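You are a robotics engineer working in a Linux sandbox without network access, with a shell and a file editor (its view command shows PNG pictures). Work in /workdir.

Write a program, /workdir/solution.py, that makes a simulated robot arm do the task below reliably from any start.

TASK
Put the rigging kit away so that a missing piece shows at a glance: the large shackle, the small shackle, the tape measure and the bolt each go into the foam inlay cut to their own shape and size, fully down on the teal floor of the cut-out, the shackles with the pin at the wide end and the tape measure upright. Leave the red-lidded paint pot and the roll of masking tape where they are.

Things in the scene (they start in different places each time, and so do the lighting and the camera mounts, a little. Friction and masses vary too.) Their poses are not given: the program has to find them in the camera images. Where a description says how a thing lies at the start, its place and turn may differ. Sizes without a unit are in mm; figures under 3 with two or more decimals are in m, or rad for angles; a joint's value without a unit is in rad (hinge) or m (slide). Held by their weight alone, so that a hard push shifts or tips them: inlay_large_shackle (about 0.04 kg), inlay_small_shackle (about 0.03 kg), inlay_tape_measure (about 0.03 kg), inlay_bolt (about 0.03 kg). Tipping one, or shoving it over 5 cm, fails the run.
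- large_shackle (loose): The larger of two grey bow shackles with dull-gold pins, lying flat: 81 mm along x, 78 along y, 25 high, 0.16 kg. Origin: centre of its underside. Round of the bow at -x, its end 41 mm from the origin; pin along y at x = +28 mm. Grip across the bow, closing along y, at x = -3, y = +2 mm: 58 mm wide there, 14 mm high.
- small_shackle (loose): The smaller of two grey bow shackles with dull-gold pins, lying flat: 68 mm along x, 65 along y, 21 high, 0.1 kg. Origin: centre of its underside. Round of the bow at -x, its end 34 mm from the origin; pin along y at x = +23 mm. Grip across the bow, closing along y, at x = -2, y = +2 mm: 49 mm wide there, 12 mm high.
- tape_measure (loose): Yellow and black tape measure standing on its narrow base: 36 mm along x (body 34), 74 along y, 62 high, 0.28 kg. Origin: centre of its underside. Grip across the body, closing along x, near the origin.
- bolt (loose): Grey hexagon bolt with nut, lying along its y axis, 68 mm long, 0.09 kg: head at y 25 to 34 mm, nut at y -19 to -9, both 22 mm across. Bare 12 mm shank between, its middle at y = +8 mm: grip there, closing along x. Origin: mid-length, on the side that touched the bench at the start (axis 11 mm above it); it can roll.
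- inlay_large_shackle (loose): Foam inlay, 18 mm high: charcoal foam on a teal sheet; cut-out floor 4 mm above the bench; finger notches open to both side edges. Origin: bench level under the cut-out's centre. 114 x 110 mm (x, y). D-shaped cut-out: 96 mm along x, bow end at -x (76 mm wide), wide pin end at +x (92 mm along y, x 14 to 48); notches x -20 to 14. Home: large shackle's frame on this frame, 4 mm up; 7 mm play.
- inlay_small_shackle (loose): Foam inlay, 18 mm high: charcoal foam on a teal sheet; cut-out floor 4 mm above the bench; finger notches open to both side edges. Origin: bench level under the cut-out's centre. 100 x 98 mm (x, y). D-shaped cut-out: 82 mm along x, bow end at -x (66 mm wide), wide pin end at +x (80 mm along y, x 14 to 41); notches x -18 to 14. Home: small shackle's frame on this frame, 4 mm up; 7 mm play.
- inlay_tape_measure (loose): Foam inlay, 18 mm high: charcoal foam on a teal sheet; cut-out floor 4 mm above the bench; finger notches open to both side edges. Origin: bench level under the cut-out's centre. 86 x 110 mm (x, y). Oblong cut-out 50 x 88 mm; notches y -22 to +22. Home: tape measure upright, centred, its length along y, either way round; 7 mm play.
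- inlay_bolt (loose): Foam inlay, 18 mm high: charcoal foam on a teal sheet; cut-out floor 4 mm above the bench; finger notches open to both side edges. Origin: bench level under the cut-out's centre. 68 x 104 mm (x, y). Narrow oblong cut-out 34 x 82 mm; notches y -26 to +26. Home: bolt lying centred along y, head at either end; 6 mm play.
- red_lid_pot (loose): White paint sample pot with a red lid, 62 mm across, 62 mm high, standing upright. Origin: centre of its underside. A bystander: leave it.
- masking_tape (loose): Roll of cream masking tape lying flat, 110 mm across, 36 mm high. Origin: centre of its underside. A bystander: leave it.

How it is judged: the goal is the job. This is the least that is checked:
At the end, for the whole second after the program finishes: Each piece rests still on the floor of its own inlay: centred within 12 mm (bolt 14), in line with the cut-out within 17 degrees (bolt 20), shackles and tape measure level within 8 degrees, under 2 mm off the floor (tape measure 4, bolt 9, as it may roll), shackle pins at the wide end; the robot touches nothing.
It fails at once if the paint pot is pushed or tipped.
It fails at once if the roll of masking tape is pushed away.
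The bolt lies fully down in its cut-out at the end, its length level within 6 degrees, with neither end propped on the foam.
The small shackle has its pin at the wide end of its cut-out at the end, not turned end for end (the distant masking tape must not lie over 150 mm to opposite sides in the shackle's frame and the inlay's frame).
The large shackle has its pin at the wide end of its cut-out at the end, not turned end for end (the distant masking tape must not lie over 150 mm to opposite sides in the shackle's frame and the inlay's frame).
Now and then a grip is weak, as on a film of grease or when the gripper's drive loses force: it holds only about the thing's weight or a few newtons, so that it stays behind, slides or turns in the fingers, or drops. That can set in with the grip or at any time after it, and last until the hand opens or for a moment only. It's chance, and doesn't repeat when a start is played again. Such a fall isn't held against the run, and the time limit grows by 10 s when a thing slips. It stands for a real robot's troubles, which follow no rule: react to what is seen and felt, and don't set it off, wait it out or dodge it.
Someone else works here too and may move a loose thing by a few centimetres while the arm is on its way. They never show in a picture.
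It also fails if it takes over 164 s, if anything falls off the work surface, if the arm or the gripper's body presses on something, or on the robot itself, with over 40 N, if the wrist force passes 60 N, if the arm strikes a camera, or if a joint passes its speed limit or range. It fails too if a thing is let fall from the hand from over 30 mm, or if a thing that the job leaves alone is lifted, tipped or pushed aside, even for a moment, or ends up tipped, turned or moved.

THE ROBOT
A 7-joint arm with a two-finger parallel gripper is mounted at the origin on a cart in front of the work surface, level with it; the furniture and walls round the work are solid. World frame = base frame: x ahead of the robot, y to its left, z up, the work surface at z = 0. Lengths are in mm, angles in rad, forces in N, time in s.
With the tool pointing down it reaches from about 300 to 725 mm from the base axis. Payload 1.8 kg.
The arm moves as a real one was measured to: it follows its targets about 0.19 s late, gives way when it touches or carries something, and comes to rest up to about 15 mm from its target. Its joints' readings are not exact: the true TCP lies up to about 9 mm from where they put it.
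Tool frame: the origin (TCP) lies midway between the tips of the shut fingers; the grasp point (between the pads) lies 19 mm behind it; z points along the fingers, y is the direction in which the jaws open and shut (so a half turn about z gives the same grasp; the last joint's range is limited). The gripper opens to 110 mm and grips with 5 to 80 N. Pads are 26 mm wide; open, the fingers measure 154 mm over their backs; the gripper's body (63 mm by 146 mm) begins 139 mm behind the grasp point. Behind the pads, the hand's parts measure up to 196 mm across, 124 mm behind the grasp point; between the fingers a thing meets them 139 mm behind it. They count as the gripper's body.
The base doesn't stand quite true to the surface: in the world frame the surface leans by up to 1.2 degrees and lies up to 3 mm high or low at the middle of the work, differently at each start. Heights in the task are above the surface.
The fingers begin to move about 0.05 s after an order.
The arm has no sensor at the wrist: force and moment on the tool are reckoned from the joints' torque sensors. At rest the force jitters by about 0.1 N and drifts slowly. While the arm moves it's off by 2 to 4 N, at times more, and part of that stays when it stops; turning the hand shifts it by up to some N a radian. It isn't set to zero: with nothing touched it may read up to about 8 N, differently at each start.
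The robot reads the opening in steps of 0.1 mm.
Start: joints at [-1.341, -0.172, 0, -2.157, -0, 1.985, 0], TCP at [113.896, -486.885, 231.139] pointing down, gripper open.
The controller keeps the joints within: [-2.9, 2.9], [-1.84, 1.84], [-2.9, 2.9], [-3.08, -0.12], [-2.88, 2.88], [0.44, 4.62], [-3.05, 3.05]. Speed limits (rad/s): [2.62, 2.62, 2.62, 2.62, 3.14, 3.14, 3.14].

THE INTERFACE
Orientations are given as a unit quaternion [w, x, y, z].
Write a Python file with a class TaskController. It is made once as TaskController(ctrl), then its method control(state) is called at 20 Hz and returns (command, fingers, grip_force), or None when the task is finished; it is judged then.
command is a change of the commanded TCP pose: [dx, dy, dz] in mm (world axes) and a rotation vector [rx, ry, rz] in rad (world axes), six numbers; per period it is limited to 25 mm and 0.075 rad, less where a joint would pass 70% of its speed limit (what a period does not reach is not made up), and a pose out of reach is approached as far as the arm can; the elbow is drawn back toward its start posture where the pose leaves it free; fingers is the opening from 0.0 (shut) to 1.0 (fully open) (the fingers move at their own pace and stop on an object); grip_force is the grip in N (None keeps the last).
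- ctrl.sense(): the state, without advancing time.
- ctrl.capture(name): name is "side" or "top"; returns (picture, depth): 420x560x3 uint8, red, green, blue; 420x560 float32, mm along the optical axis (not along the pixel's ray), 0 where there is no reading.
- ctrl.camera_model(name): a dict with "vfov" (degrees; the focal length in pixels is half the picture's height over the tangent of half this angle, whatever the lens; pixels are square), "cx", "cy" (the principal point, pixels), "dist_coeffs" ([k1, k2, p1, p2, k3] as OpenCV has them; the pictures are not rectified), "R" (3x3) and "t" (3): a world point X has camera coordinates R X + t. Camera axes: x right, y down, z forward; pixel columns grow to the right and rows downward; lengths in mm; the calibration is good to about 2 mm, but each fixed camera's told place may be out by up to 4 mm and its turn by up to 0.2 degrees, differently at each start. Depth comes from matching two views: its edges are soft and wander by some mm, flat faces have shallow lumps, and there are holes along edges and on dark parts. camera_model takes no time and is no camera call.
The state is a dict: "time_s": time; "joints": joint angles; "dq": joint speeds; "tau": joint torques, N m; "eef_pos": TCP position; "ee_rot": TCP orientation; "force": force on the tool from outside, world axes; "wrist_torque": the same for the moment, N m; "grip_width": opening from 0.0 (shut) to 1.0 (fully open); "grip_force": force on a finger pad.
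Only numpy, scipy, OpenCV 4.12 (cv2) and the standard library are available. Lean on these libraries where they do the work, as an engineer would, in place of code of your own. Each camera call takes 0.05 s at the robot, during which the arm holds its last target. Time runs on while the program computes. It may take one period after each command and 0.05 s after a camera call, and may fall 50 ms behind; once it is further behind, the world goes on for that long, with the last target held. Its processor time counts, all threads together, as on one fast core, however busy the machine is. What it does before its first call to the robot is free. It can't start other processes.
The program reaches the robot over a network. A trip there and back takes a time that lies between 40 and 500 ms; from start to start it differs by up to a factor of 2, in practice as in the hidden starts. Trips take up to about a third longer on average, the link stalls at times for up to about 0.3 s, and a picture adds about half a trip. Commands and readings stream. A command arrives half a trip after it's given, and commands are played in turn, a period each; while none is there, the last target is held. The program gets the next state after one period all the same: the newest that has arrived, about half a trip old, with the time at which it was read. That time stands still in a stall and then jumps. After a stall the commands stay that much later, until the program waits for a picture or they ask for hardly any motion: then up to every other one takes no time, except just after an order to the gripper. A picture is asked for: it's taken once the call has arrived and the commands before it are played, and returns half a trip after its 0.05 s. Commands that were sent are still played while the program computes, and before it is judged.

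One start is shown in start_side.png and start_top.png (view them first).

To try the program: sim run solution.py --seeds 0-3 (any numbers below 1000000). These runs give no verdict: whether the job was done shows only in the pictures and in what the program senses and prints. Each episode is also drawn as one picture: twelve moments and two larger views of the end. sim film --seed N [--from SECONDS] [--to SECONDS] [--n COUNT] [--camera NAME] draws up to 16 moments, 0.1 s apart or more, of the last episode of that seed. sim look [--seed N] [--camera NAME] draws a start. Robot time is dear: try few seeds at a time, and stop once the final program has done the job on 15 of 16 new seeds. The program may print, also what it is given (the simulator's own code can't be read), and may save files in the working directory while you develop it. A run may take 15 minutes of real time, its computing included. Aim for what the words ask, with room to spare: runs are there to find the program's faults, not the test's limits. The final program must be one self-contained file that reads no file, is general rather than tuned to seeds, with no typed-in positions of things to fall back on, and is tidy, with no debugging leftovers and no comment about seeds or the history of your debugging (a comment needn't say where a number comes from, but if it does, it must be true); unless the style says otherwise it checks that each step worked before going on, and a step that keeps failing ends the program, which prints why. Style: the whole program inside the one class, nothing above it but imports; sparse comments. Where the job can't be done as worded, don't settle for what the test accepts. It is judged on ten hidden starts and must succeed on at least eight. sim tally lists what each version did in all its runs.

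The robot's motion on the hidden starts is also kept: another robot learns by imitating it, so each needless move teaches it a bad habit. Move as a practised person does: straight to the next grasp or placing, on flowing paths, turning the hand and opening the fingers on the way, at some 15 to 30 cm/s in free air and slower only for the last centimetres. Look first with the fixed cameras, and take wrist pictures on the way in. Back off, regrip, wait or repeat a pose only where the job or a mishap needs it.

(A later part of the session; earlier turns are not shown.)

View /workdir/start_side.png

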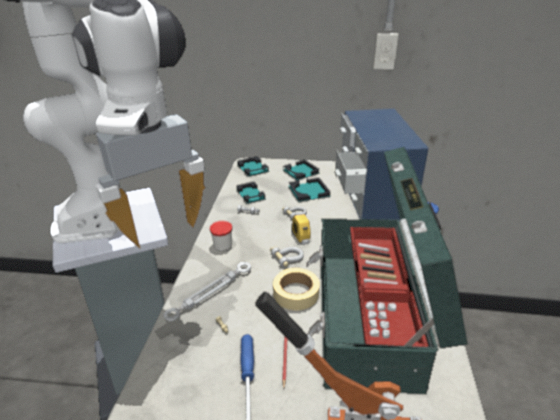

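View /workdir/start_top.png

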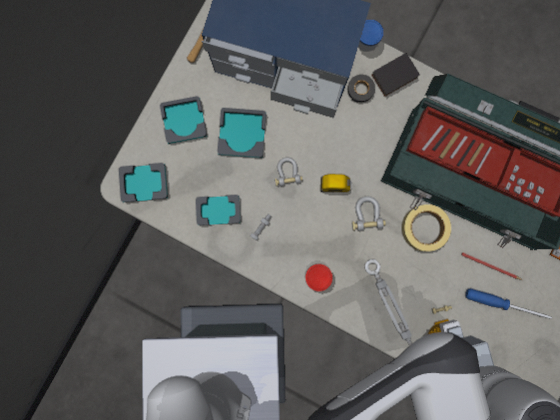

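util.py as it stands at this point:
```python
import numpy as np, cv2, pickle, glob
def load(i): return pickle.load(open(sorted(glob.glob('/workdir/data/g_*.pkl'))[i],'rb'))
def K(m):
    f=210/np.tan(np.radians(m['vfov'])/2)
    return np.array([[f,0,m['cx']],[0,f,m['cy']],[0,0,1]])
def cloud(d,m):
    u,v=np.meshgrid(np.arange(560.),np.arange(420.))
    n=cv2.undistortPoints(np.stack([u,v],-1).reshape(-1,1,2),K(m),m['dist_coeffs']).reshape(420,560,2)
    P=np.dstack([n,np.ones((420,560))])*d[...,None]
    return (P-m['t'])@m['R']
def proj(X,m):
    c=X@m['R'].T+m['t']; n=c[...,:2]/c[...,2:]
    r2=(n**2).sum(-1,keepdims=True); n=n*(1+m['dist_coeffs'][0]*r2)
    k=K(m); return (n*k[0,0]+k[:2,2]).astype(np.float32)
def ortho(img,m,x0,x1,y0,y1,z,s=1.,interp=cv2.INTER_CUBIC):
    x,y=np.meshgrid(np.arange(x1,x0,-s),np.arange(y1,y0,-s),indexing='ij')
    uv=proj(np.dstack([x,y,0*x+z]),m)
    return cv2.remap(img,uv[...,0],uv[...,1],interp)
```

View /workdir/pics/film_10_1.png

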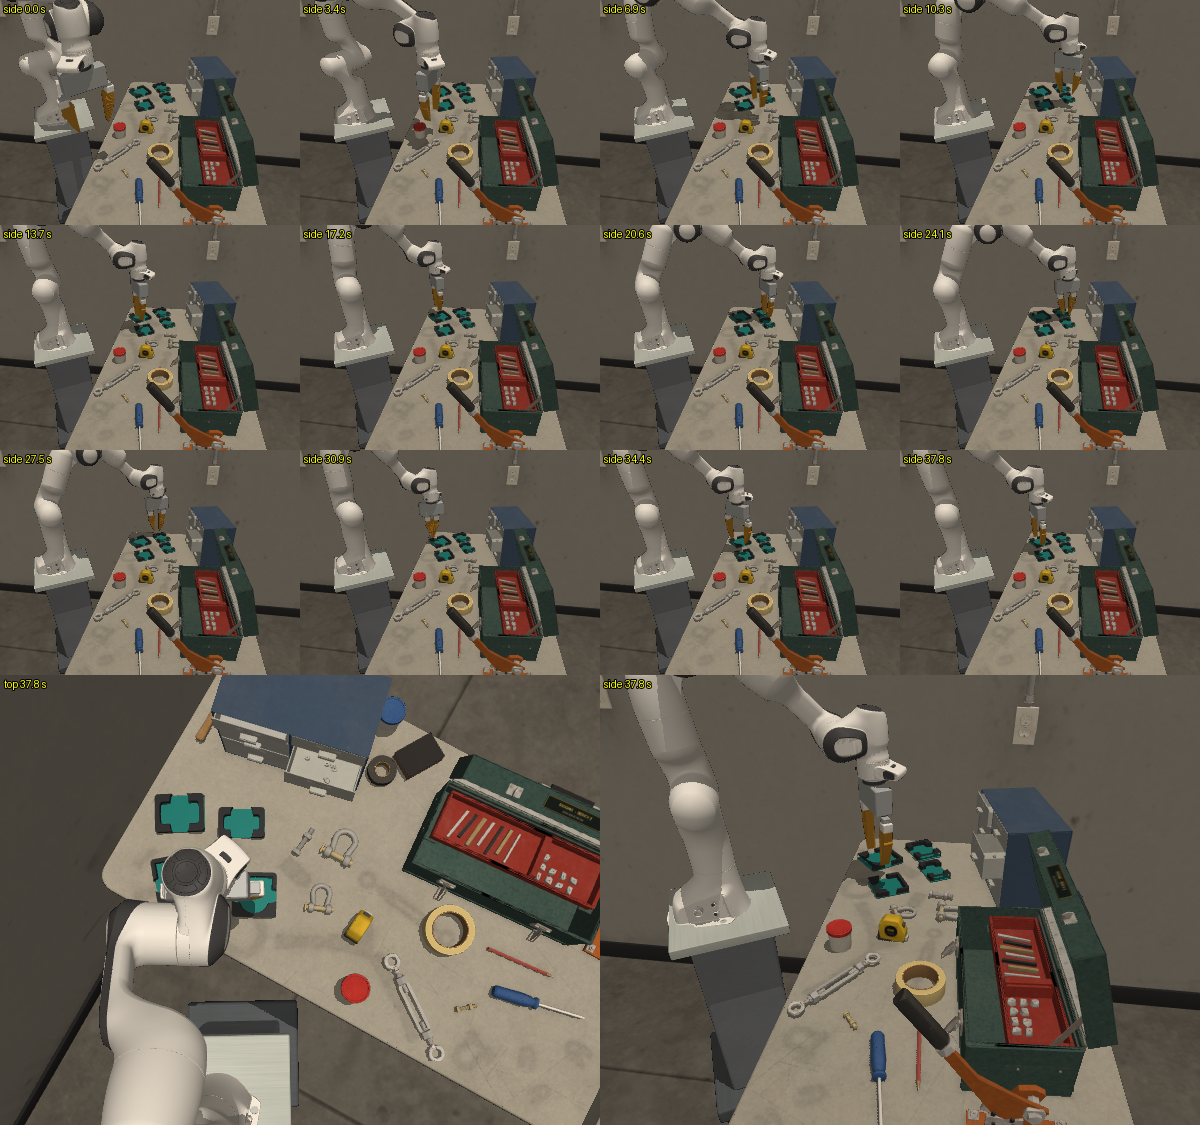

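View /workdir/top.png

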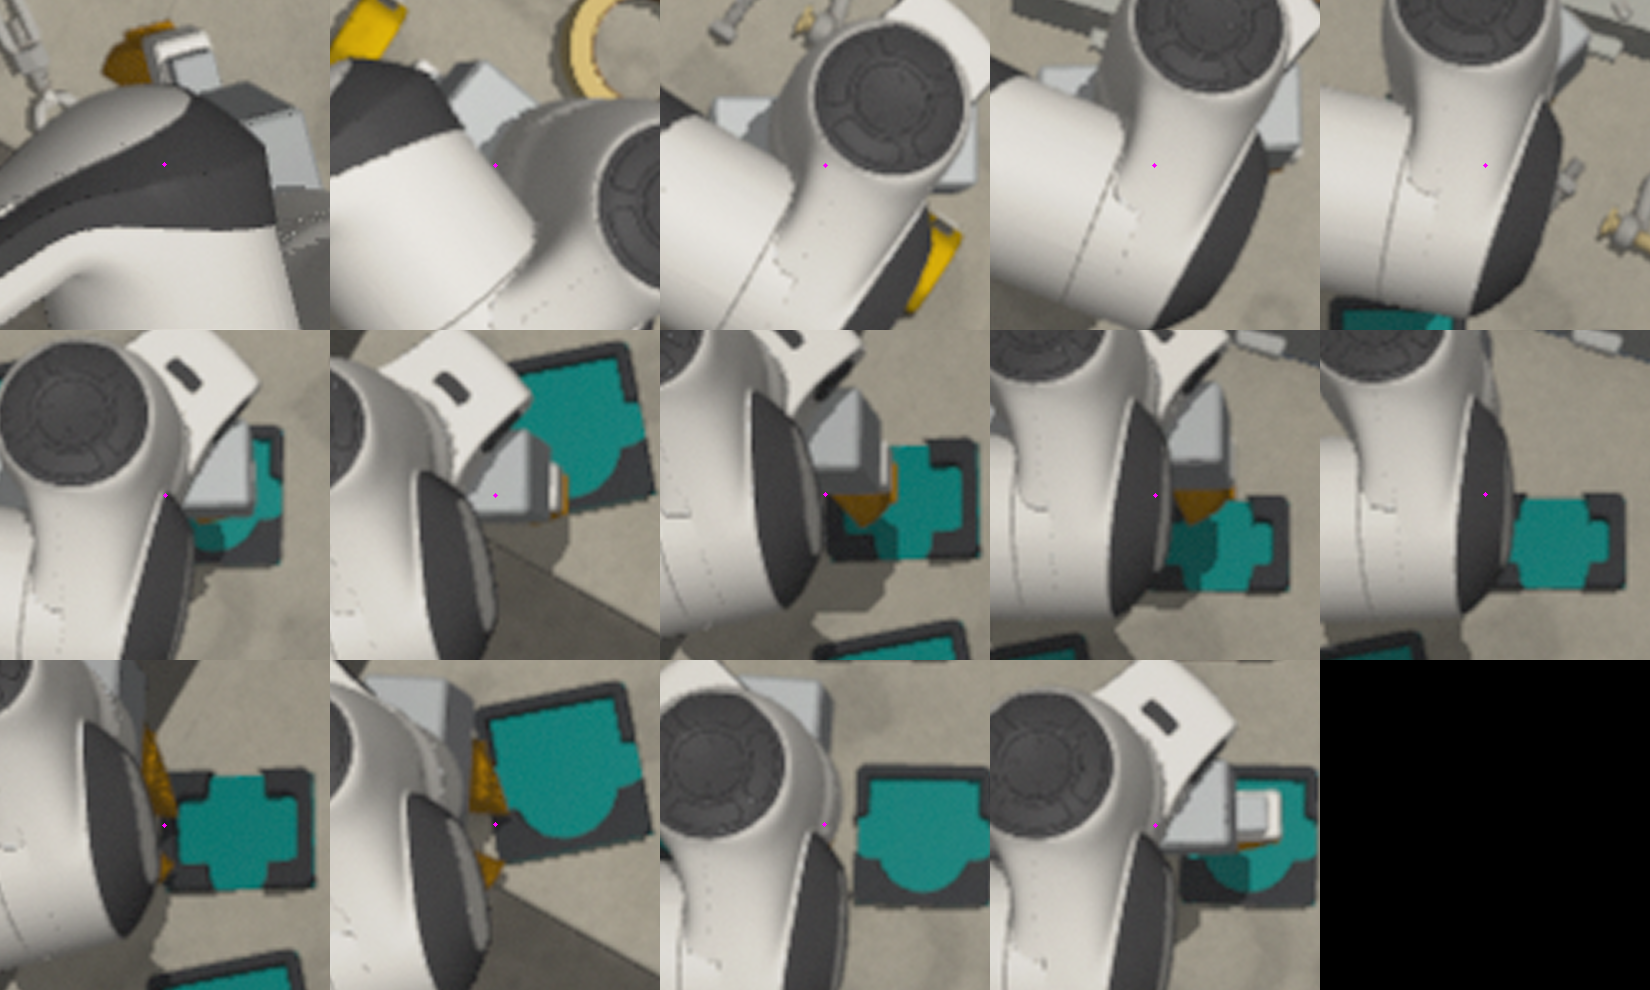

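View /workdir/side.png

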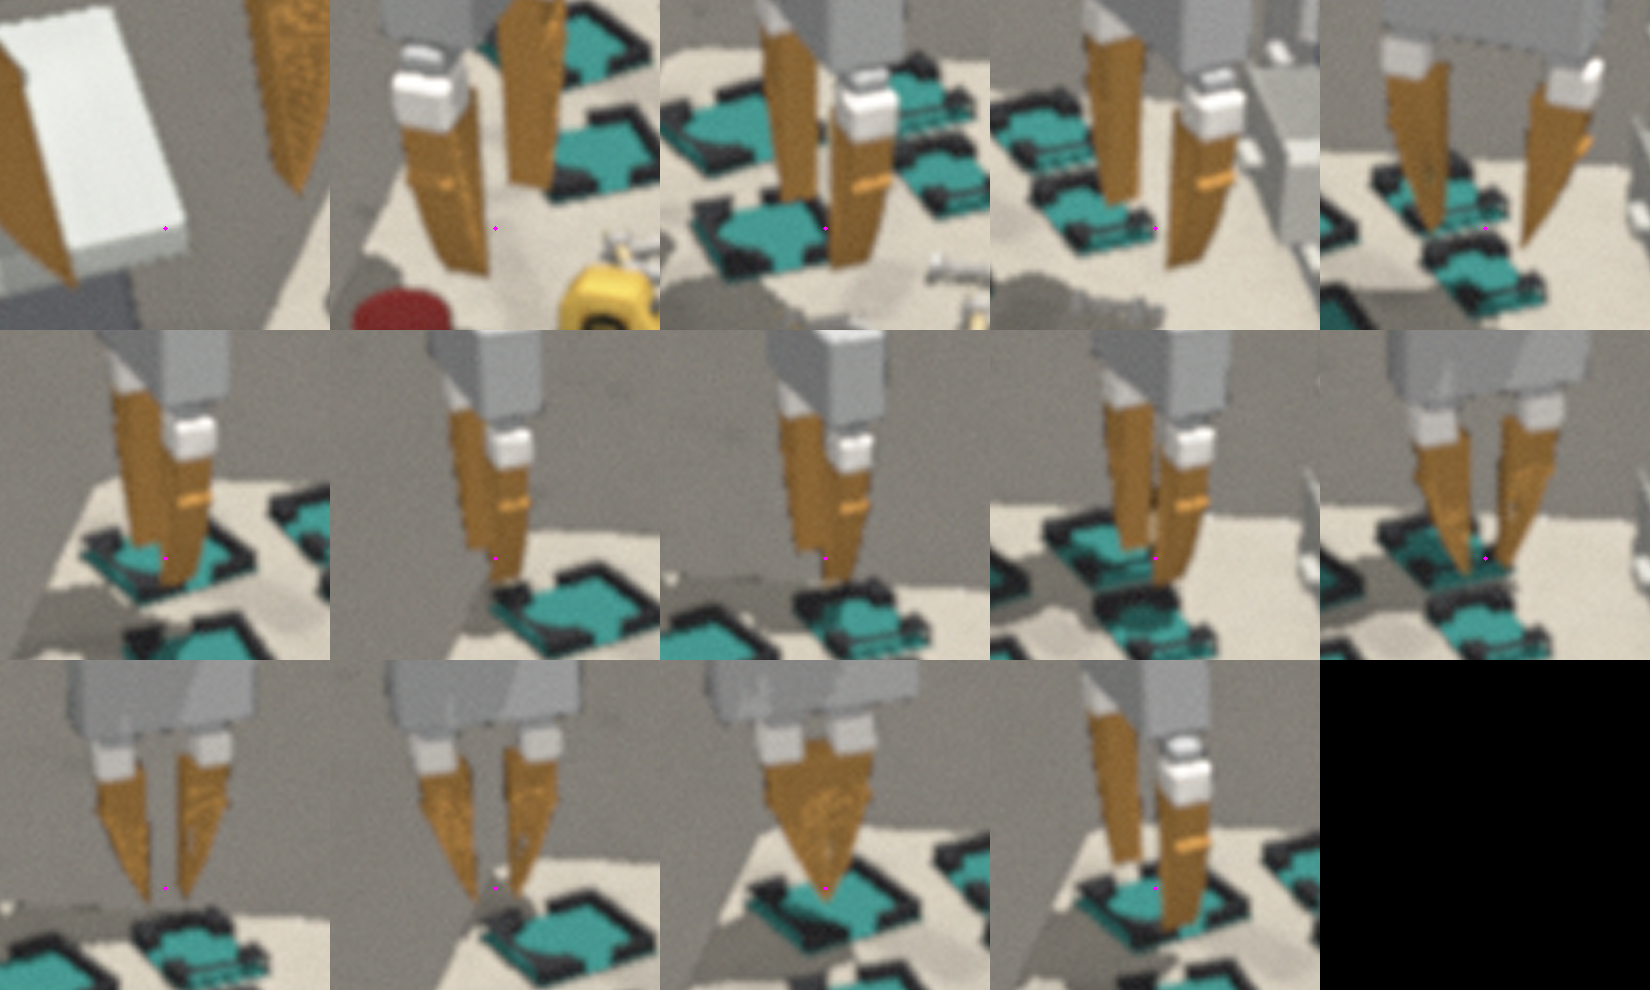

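```bash
cd /workdir; python3 - <<'E'
from util import *
T=[]
for i in (1,2,5):
    d=load(i); m=d['top_m']; im=d['top'][0][0]
    a=ortho(im[...,::-1].copy(),m,370,700,-440,-50,10,.7)
    L=np.log(a.astype(np.float32)+5); ch=L[...,0]-(L[...,1]+L[...,2])/2; ch-=np.median(ch)
    b=np.clip(128+ch*600,0,255).astype(np.uint8)
    T.append(np.vstack([a,cv2.cvtColor(b,cv2.COLOR_GRAY2BGR)]))
cv2.imwrite('a.png',np.hstack(T))
T=[]
for i in (1,2):
    d=load(i); m=d['side_m']; im,dp=d['side'][0]
    Z=cloud(dp,m)[...,2]; C=cv2.applyColorMap(np.clip((Z+10)*5,0,255).astype(np.uint8),cv2.COLORMAP_TURBO); C[dp==0]=0
    T.append(cv2.resize(np.hstack([im[150:290,190:360,::-1],C[150:290,190:360]]),None,fx=4.5,fy=4.5,interpolation=cv2.INTER_CUBIC))
cv2.imwrite('b.png',np.vstack(T))
d=load(0)
for c in ('top','side'):
    a,b=d[c][0],d[c][1]; ok=(a[1]>0)&(b[1]>0)
    print(c,np.std(a[0].astype(float)-b[0])/1.41, np.median(np.abs(a[1]-b[1])[ok]), np.median(np.abs(cv2.blur(a[1]-b[1],(7,7)))[ok]))
d=pickle.load(open(sorted(glob.glob('data/e_*'))[0],'rb'))
np.set_printoptions(suppress=True,precision=2,linewidth=200)
for st,p,q,f in d['log'][80:175]: print('%.2f'%st['time_s'],p,st['eef_pos']-p,st['force'],f,'%.3f'%st['grip_width'])
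E
```

View /workdir/a.png

View /workdir/b.png

```text
top 1.0823634380578238 3.7355957 4.4017534
side 1.7899092575696847 3.3703003 4.076391
5.19 [ 450. -250.  100.] [-2.3   7.38  0.82] [1.45 2.91 0.42] 0.8 0.800
5.23 [ 450. -250.  100.] [-2.4   6.82  0.96] [1.8  3.9  0.18] 0.8 0.800
5.26 [ 450. -250.  100.] [-2.49  6.53  1.  ] [1.7  3.75 0.07] 0.8 0.800
5.29 [ 450. -250.  100.] [-2.55  6.24  1.08] [ 1.6   3.54 -0.1 ] 0.8 0.800
5.38 [ 450. -250.  100.] [-2.66  5.84  1.14] [1.72 3.73 0.19] 0.8 0.800
5.42 [ 450. -250.  100.] [-2.66  5.83  1.13] [1.73 3.66 0.09] 0.8 0.800
5.48 [ 450. -250.  100.] [-2.62  5.92  1.13] [1.63 3.71 0.04] 0.8 0.800
5.53 [ 450. -250.  100.] [-2.57  6.01  1.13] [1.78 3.55 0.16] 0.8 0.800
5.58 [ 451.9 -250.   100. ] [-4.41  6.13  1.11] [1.65 3.39 0.18] 0.8 0.800
6.32 [ 457.2 -250.   100. ] [-9.63  6.32  1.09] [0.82 3.35 0.06] 0.8 0.800
6.37 [ 465.35 -250.    100.  ] [-17.77   6.33   1.1 ] [0.8  3.25 0.05] 0.8 0.800
6.39 [ 475.77 -250.    100.  ] [-28.22   6.32   1.08] [0.76 3.4  0.27] 0.8 0.800
6.45 [ 487.9 -250.   100. ] [-40.34   6.32   1.08] [0.81 3.4  0.18] 0.8 0.800
6.52 [ 501.17 -250.    100.  ] [-53.58   6.3    1.1 ] [0.69 3.36 0.13] 0.8 0.800
6.56 [ 515. -250.  100.] [-67.3    6.3    1.16] [ 1.05  3.64 -0.12] 0.8 0.800
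6.62 [ 528.83 -250.    100.  ] [-80.52   6.33   1.35] [ 0.46  3.44 -0.2 ] 0.8 0.800
6.67 [ 542.1 -250.   100. ] [-92.13   6.28   1.76] [-0.24  3.59  0.26] 0.8 0.800
6.72 [ 554.23 -250.    100.  ] [-100.75    6.17    2.46] [-0.88  2.65 -1.39] 0.8 0.800
6.77 [ 564.65 -250.    100.  ] [-105.33    5.97    3.49] [-0.68  2.   -0.61] 0.8 0.800
6.81 [ 572.8 -250.   100. ] [-106.69    5.71    4.53] [ 0.58  3.59 -0.42] 0.8 0.800
6.85 [ 578.1 -250.   100. ] [-103.48    5.38    5.67] [-0.92  3.47 -1.6 ] 0.8 0.800
6.90 [ 580. -250.  100.] [-93.24   5.05   6.98] [ 0.33  2.24 -1.73] 0.8 0.800
6.96 [ 580. -250.  100.] [-77.96   5.22   8.18] [1.49 2.55 0.18] 0.8 0.800
7.02 [ 580. -250.  100.] [-62.59   5.97   8.84] [ 1.28  1.31 -1.04] 0.8 0.800
7.06 [ 580. -250.  100.] [-51.73   6.66   8.99] [ 1.41  1.26 -0.73] 0.8 0.800
7.11 [ 580. -250.  100.] [-39.06   7.49   8.82] [ 0.31  3.04 -0.59] 0.8 0.800
7.16 [ 580. -250.  100.] [-27.24   8.26   8.24] [ 0.89  3.05 -1.58] 0.8 0.800
7.17 [ 580. -250.  100.] [-25.39   8.36   8.09] [ 1.52  3.17 -1.86] 0.8 0.800
7.22 [ 580. -250.  100.] [-15.22   8.86   7.  ] [ 2.42  2.64 -0.14] 0.8 0.800
7.31 [ 580. -250.  100.] [-2.08  8.87  3.9 ] [1.41 3.12 0.28] 0.8 0.800
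7.37 [ 580. -250.  100.] [2.3  8.21 1.61] [2.07 1.95 0.45] 0.8 0.800
7.42 [ 580. -250.  100.] [ 4.21  7.31 -0.08] [ 0.78  2.36 -0.55] 0.8 0.800
7.47 [ 580. -250.  100.] [ 4.94  6.24 -1.34] [ 0.22  2.75 -1.22] 0.8 0.800
7.51 [ 580. -250.  100.] [ 5.    5.33 -2.02] [ 0.32  3.07 -0.37] 0.8 0.800
7.56 [ 580. -250.  100.] [ 4.78  4.34 -2.35] [ 0.62  2.9  -0.41] 0.8 0.800
7.61 [ 580. -250.  100.] [ 4.43  3.54 -2.31] [ 0.57  3.64 -0.72] 0.8 0.800
7.65 [ 580. -250.  100.] [ 4.32  3.02 -2.08] [ 1.63  2.78 -0.73] 0.8 0.800
7.70 [ 580. -250.  100.] [ 4.31  2.6  -1.84] [ 1.93  3.07 -0.62] 0.8 0.800
7.72 [ 580. -250.  100.] [ 4.33  2.42 -1.72] [ 2.02  3.13 -0.37] 0.8 0.800
7.79 [ 580. -250.  100.] [ 4.46  2.16 -1.48] [ 2.19  3.1  -0.15] 0.8 0.800
7.85 [ 580. -250.  100.] [ 4.55  2.08 -1.4 ] [ 2.    3.27 -0.14] 0.8 0.800
7.89 [ 580. -250.  100.] [ 4.58  2.03 -1.39] [ 2.19  2.95 -0.32] 0.8 0.800
7.93 [ 580.  -249.2  100. ] [ 4.6   1.2  -1.39] [ 2.1   2.97 -0.23] 0.6 0.800
8.63 [ 580.   -246.91  100.  ] [ 4.14 -2.28 -1.66] [1.78 3.09 0.47] 0.6 0.800
8.68 [ 580.   -243.31  100.  ] [ 4.14 -5.91 -1.64] [1.85 3.01 0.41] 0.6 0.800
8.74 [ 580.   -238.57  100.  ] [  4.12 -10.68  -1.66] [1.89 3.04 0.4 ] 0.6 0.800
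8.78 [ 580.   -232.87  100.  ] [  4.13 -16.36  -1.66] [1.8  3.09 0.18] 0.6 0.800
8.84 [ 580.   -226.38  100.  ] [  4.13 -22.86  -1.65] [1.85 3.07 0.41] 0.6 0.757
8.90 [ 580.   -219.28  100.  ] [  4.15 -29.89  -1.66] [1.68 2.94 0.57] 0.6 0.648
8.94 [ 580.   -211.74  100.  ] [  4.27 -37.17  -1.66] [1.48 2.47 0.  ] 0.6 0.620
8.99 [ 580.   -203.94  100.  ] [  4.57 -44.23  -1.67] [ 1.41  2.79 -0.55] 0.6 0.607
9.05 [ 580.   -196.06  100.  ] [  5.29 -50.39  -1.66] [ 1.99  1.89 -0.46] 0.6 0.602
9.09 [ 580.   -188.26  100.  ] [  6.03 -56.28  -1.68] [ 1.78  0.59 -1.03] 0.6 0.600
9.14 [ 580.   -180.72  100.  ] [  7.3  -60.51  -1.7 ] [0.97 0.63 0.16] 0.6 0.600
9.20 [ 580.   -173.62  100.  ] [  9.22 -62.15  -1.89] [1.39 1.62 0.13] 0.6 0.600
9.24 [ 580.   -167.13  100.  ] [ 10.6  -63.55  -2.25] [ 1.6   2.12 -1.29] 0.6 0.600
9.29 [ 580.   -161.43  100.  ] [ 11.97 -62.04  -2.88] [ 1.05  3.96 -0.25] 0.6 0.600
9.32 [ 580.   -156.69  100.  ] [ 12.67 -61.43  -3.34] [ 0.87  2.79 -0.2 ] 0.6 0.600
9.37 [ 580.   -153.09  100.  ] [ 13.29 -57.9   -3.87] [ 1.17  1.46 -1.24] 0.6 0.600
9.40 [ 580.  -150.8  100. ] [ 13.57 -54.31  -4.22] [ 0.35  3.17 -1.89] 0.6 0.600
9.47 [ 580. -150.  100.] [ 13.73 -43.23  -4.64] [ 2.08  2.53 -1.78] 0.6 0.600
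9.50 [ 580. -150.  100.] [ 13.63 -37.35  -4.69] [ 1.08  2.9  -0.04] 0.6 0.600
9.58 [ 580. -150.  100.] [ 12.99 -23.47  -4.47] [-0.54  5.02 -0.77] 0.6 0.600
9.64 [ 580. -150.  100.] [ 12.32 -14.85  -4.09] [ 0.44  3.66 -1.05] 0.6 0.600
9.69 [ 580. -150.  100.] [11.62 -8.44 -3.71] [ 0.96  5.36 -0.38] 0.6 0.600
9.74 [ 580. -150.  100.] [10.92 -3.07 -3.3 ] [-0.62  4.43 -0.04] 0.6 0.600
9.79 [ 580. -150.  100.] [10.19  1.01 -2.91] [-1.94  3.81 -1.28] 0.6 0.600
9.85 [ 580. -150.  100.] [ 9.34  4.07 -2.55] [-1.17  4.17 -1.31] 0.6 0.600
9.89 [ 580. -150.  100.] [ 8.83  5.3  -2.33] [-1.37  4.61 -2.18] 0.6 0.600
9.95 [ 580. -150.  100.] [ 8.23  6.04 -2.11] [-1.28  3.8  -1.99] 0.6 0.600
9.97 [ 580. -150.  100.] [ 8.02  6.09 -2.06] [-1.39  3.7  -2.32] 0.6 0.600
10.03 [ 580. -150.  100.] [ 7.66  5.81 -2.02] [-1.07  3.87 -1.79] 0.6 0.600
10.07 [ 580. -150.  100.] [ 7.39  5.3  -2.04] [-0.51  3.97 -1.63] 0.6 0.600
10.13 [ 580. -150.  100.] [ 7.05  4.3  -2.16] [-0.17  3.97 -0.84] 0.6 0.600
10.18 [ 580. -150.  100.] [ 6.81  3.58 -2.28] [ 0.66  4.37 -0.79] 0.6 0.600
10.22 [ 580. -150.  100.] [ 6.66  3.09 -2.35] [ 0.32  4.05 -1.63] 0.6 0.600
10.27 [ 580. -150.  100.] [ 6.52  2.71 -2.42] [ 0.3   4.12 -1.41] 0.6 0.600
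10.33 [ 580. -150.  100.] [ 6.38  2.32 -2.54] [ 0.11  4.5  -1.25] 0.6 0.600
10.39 [ 580. -150.  100.] [ 6.31  2.16 -2.64] [ 0.19  4.35 -1.  ] 0.6 0.600
10.44 [ 580. -150.  100.] [ 6.25  2.09 -2.72] [ 0.46  4.5  -0.54] 0.6 0.600
10.47 [ 580. -150.  100.] [ 6.23  2.05 -2.76] [ 0.49  4.81 -0.67] 0.6 0.600
10.53 [ 578.96 -149.2    99.84] [ 7.23  1.21 -2.67] [ 0.33  5.06 -0.57] 0.55 0.600
11.21 [ 575.98 -146.91   99.38] [ 9.89 -2.32 -2.24] [ 1.15  5.14 -0.92] 0.55 0.600
11.26 [ 571.3  -143.31   98.66] [14.56 -5.94 -1.52] [ 1.17  5.16 -0.94] 0.55 0.600
11.34 [ 565.14 -138.57   97.71] [ 20.72 -10.71  -0.55] [ 1.06  5.06 -1.13] 0.55 0.600
11.41 [ 557.73 -132.87   96.57] [ 28.13 -16.42   0.58] [ 1.25  5.05 -1.1 ] 0.55 0.600
11.45 [ 549.3  -126.38   95.28] [ 36.55 -22.92   1.87] [ 1.25  5.07 -0.97] 0.55 0.577
11.48 [ 540.07 -119.28   93.86] [ 45.77 -30.03   3.29] [ 1.38  4.95 -0.86] 0.55 0.563
11.55 [ 530.27 -111.74   92.35] [ 55.24 -37.6    4.72] [ 1.74  5.17 -0.85] 0.55 0.553
11.59 [ 520.13 -103.94   90.79] [ 64.65 -45.28   6.08] [ 1.81  4.75 -0.66] 0.55 0.552
11.63 [509.87 -96.06  89.21] [ 73.39 -52.75   7.26] [ 1.15  4.03 -1.16] 0.55 0.551
11.68 [499.73 -88.26  87.65] [ 80.87 -59.37   8.02] [ 0.68  2.67 -1.33] 0.55 0.551
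11.75 [489.93 -80.72  86.14] [ 85.75 -63.52   7.92] [ 1.19  4.37 -1.73] 0.55 0.550
11.81 [480.7  -73.62  84.72] [ 89.25 -65.73   7.54] [ 0.37  2.21 -1.  ] 0.55 0.550
11.82 [472.27 -67.13  83.43] [ 95.86 -70.55   8.33] [ 0.43  2.52 -0.45] 0.55 0.550
```

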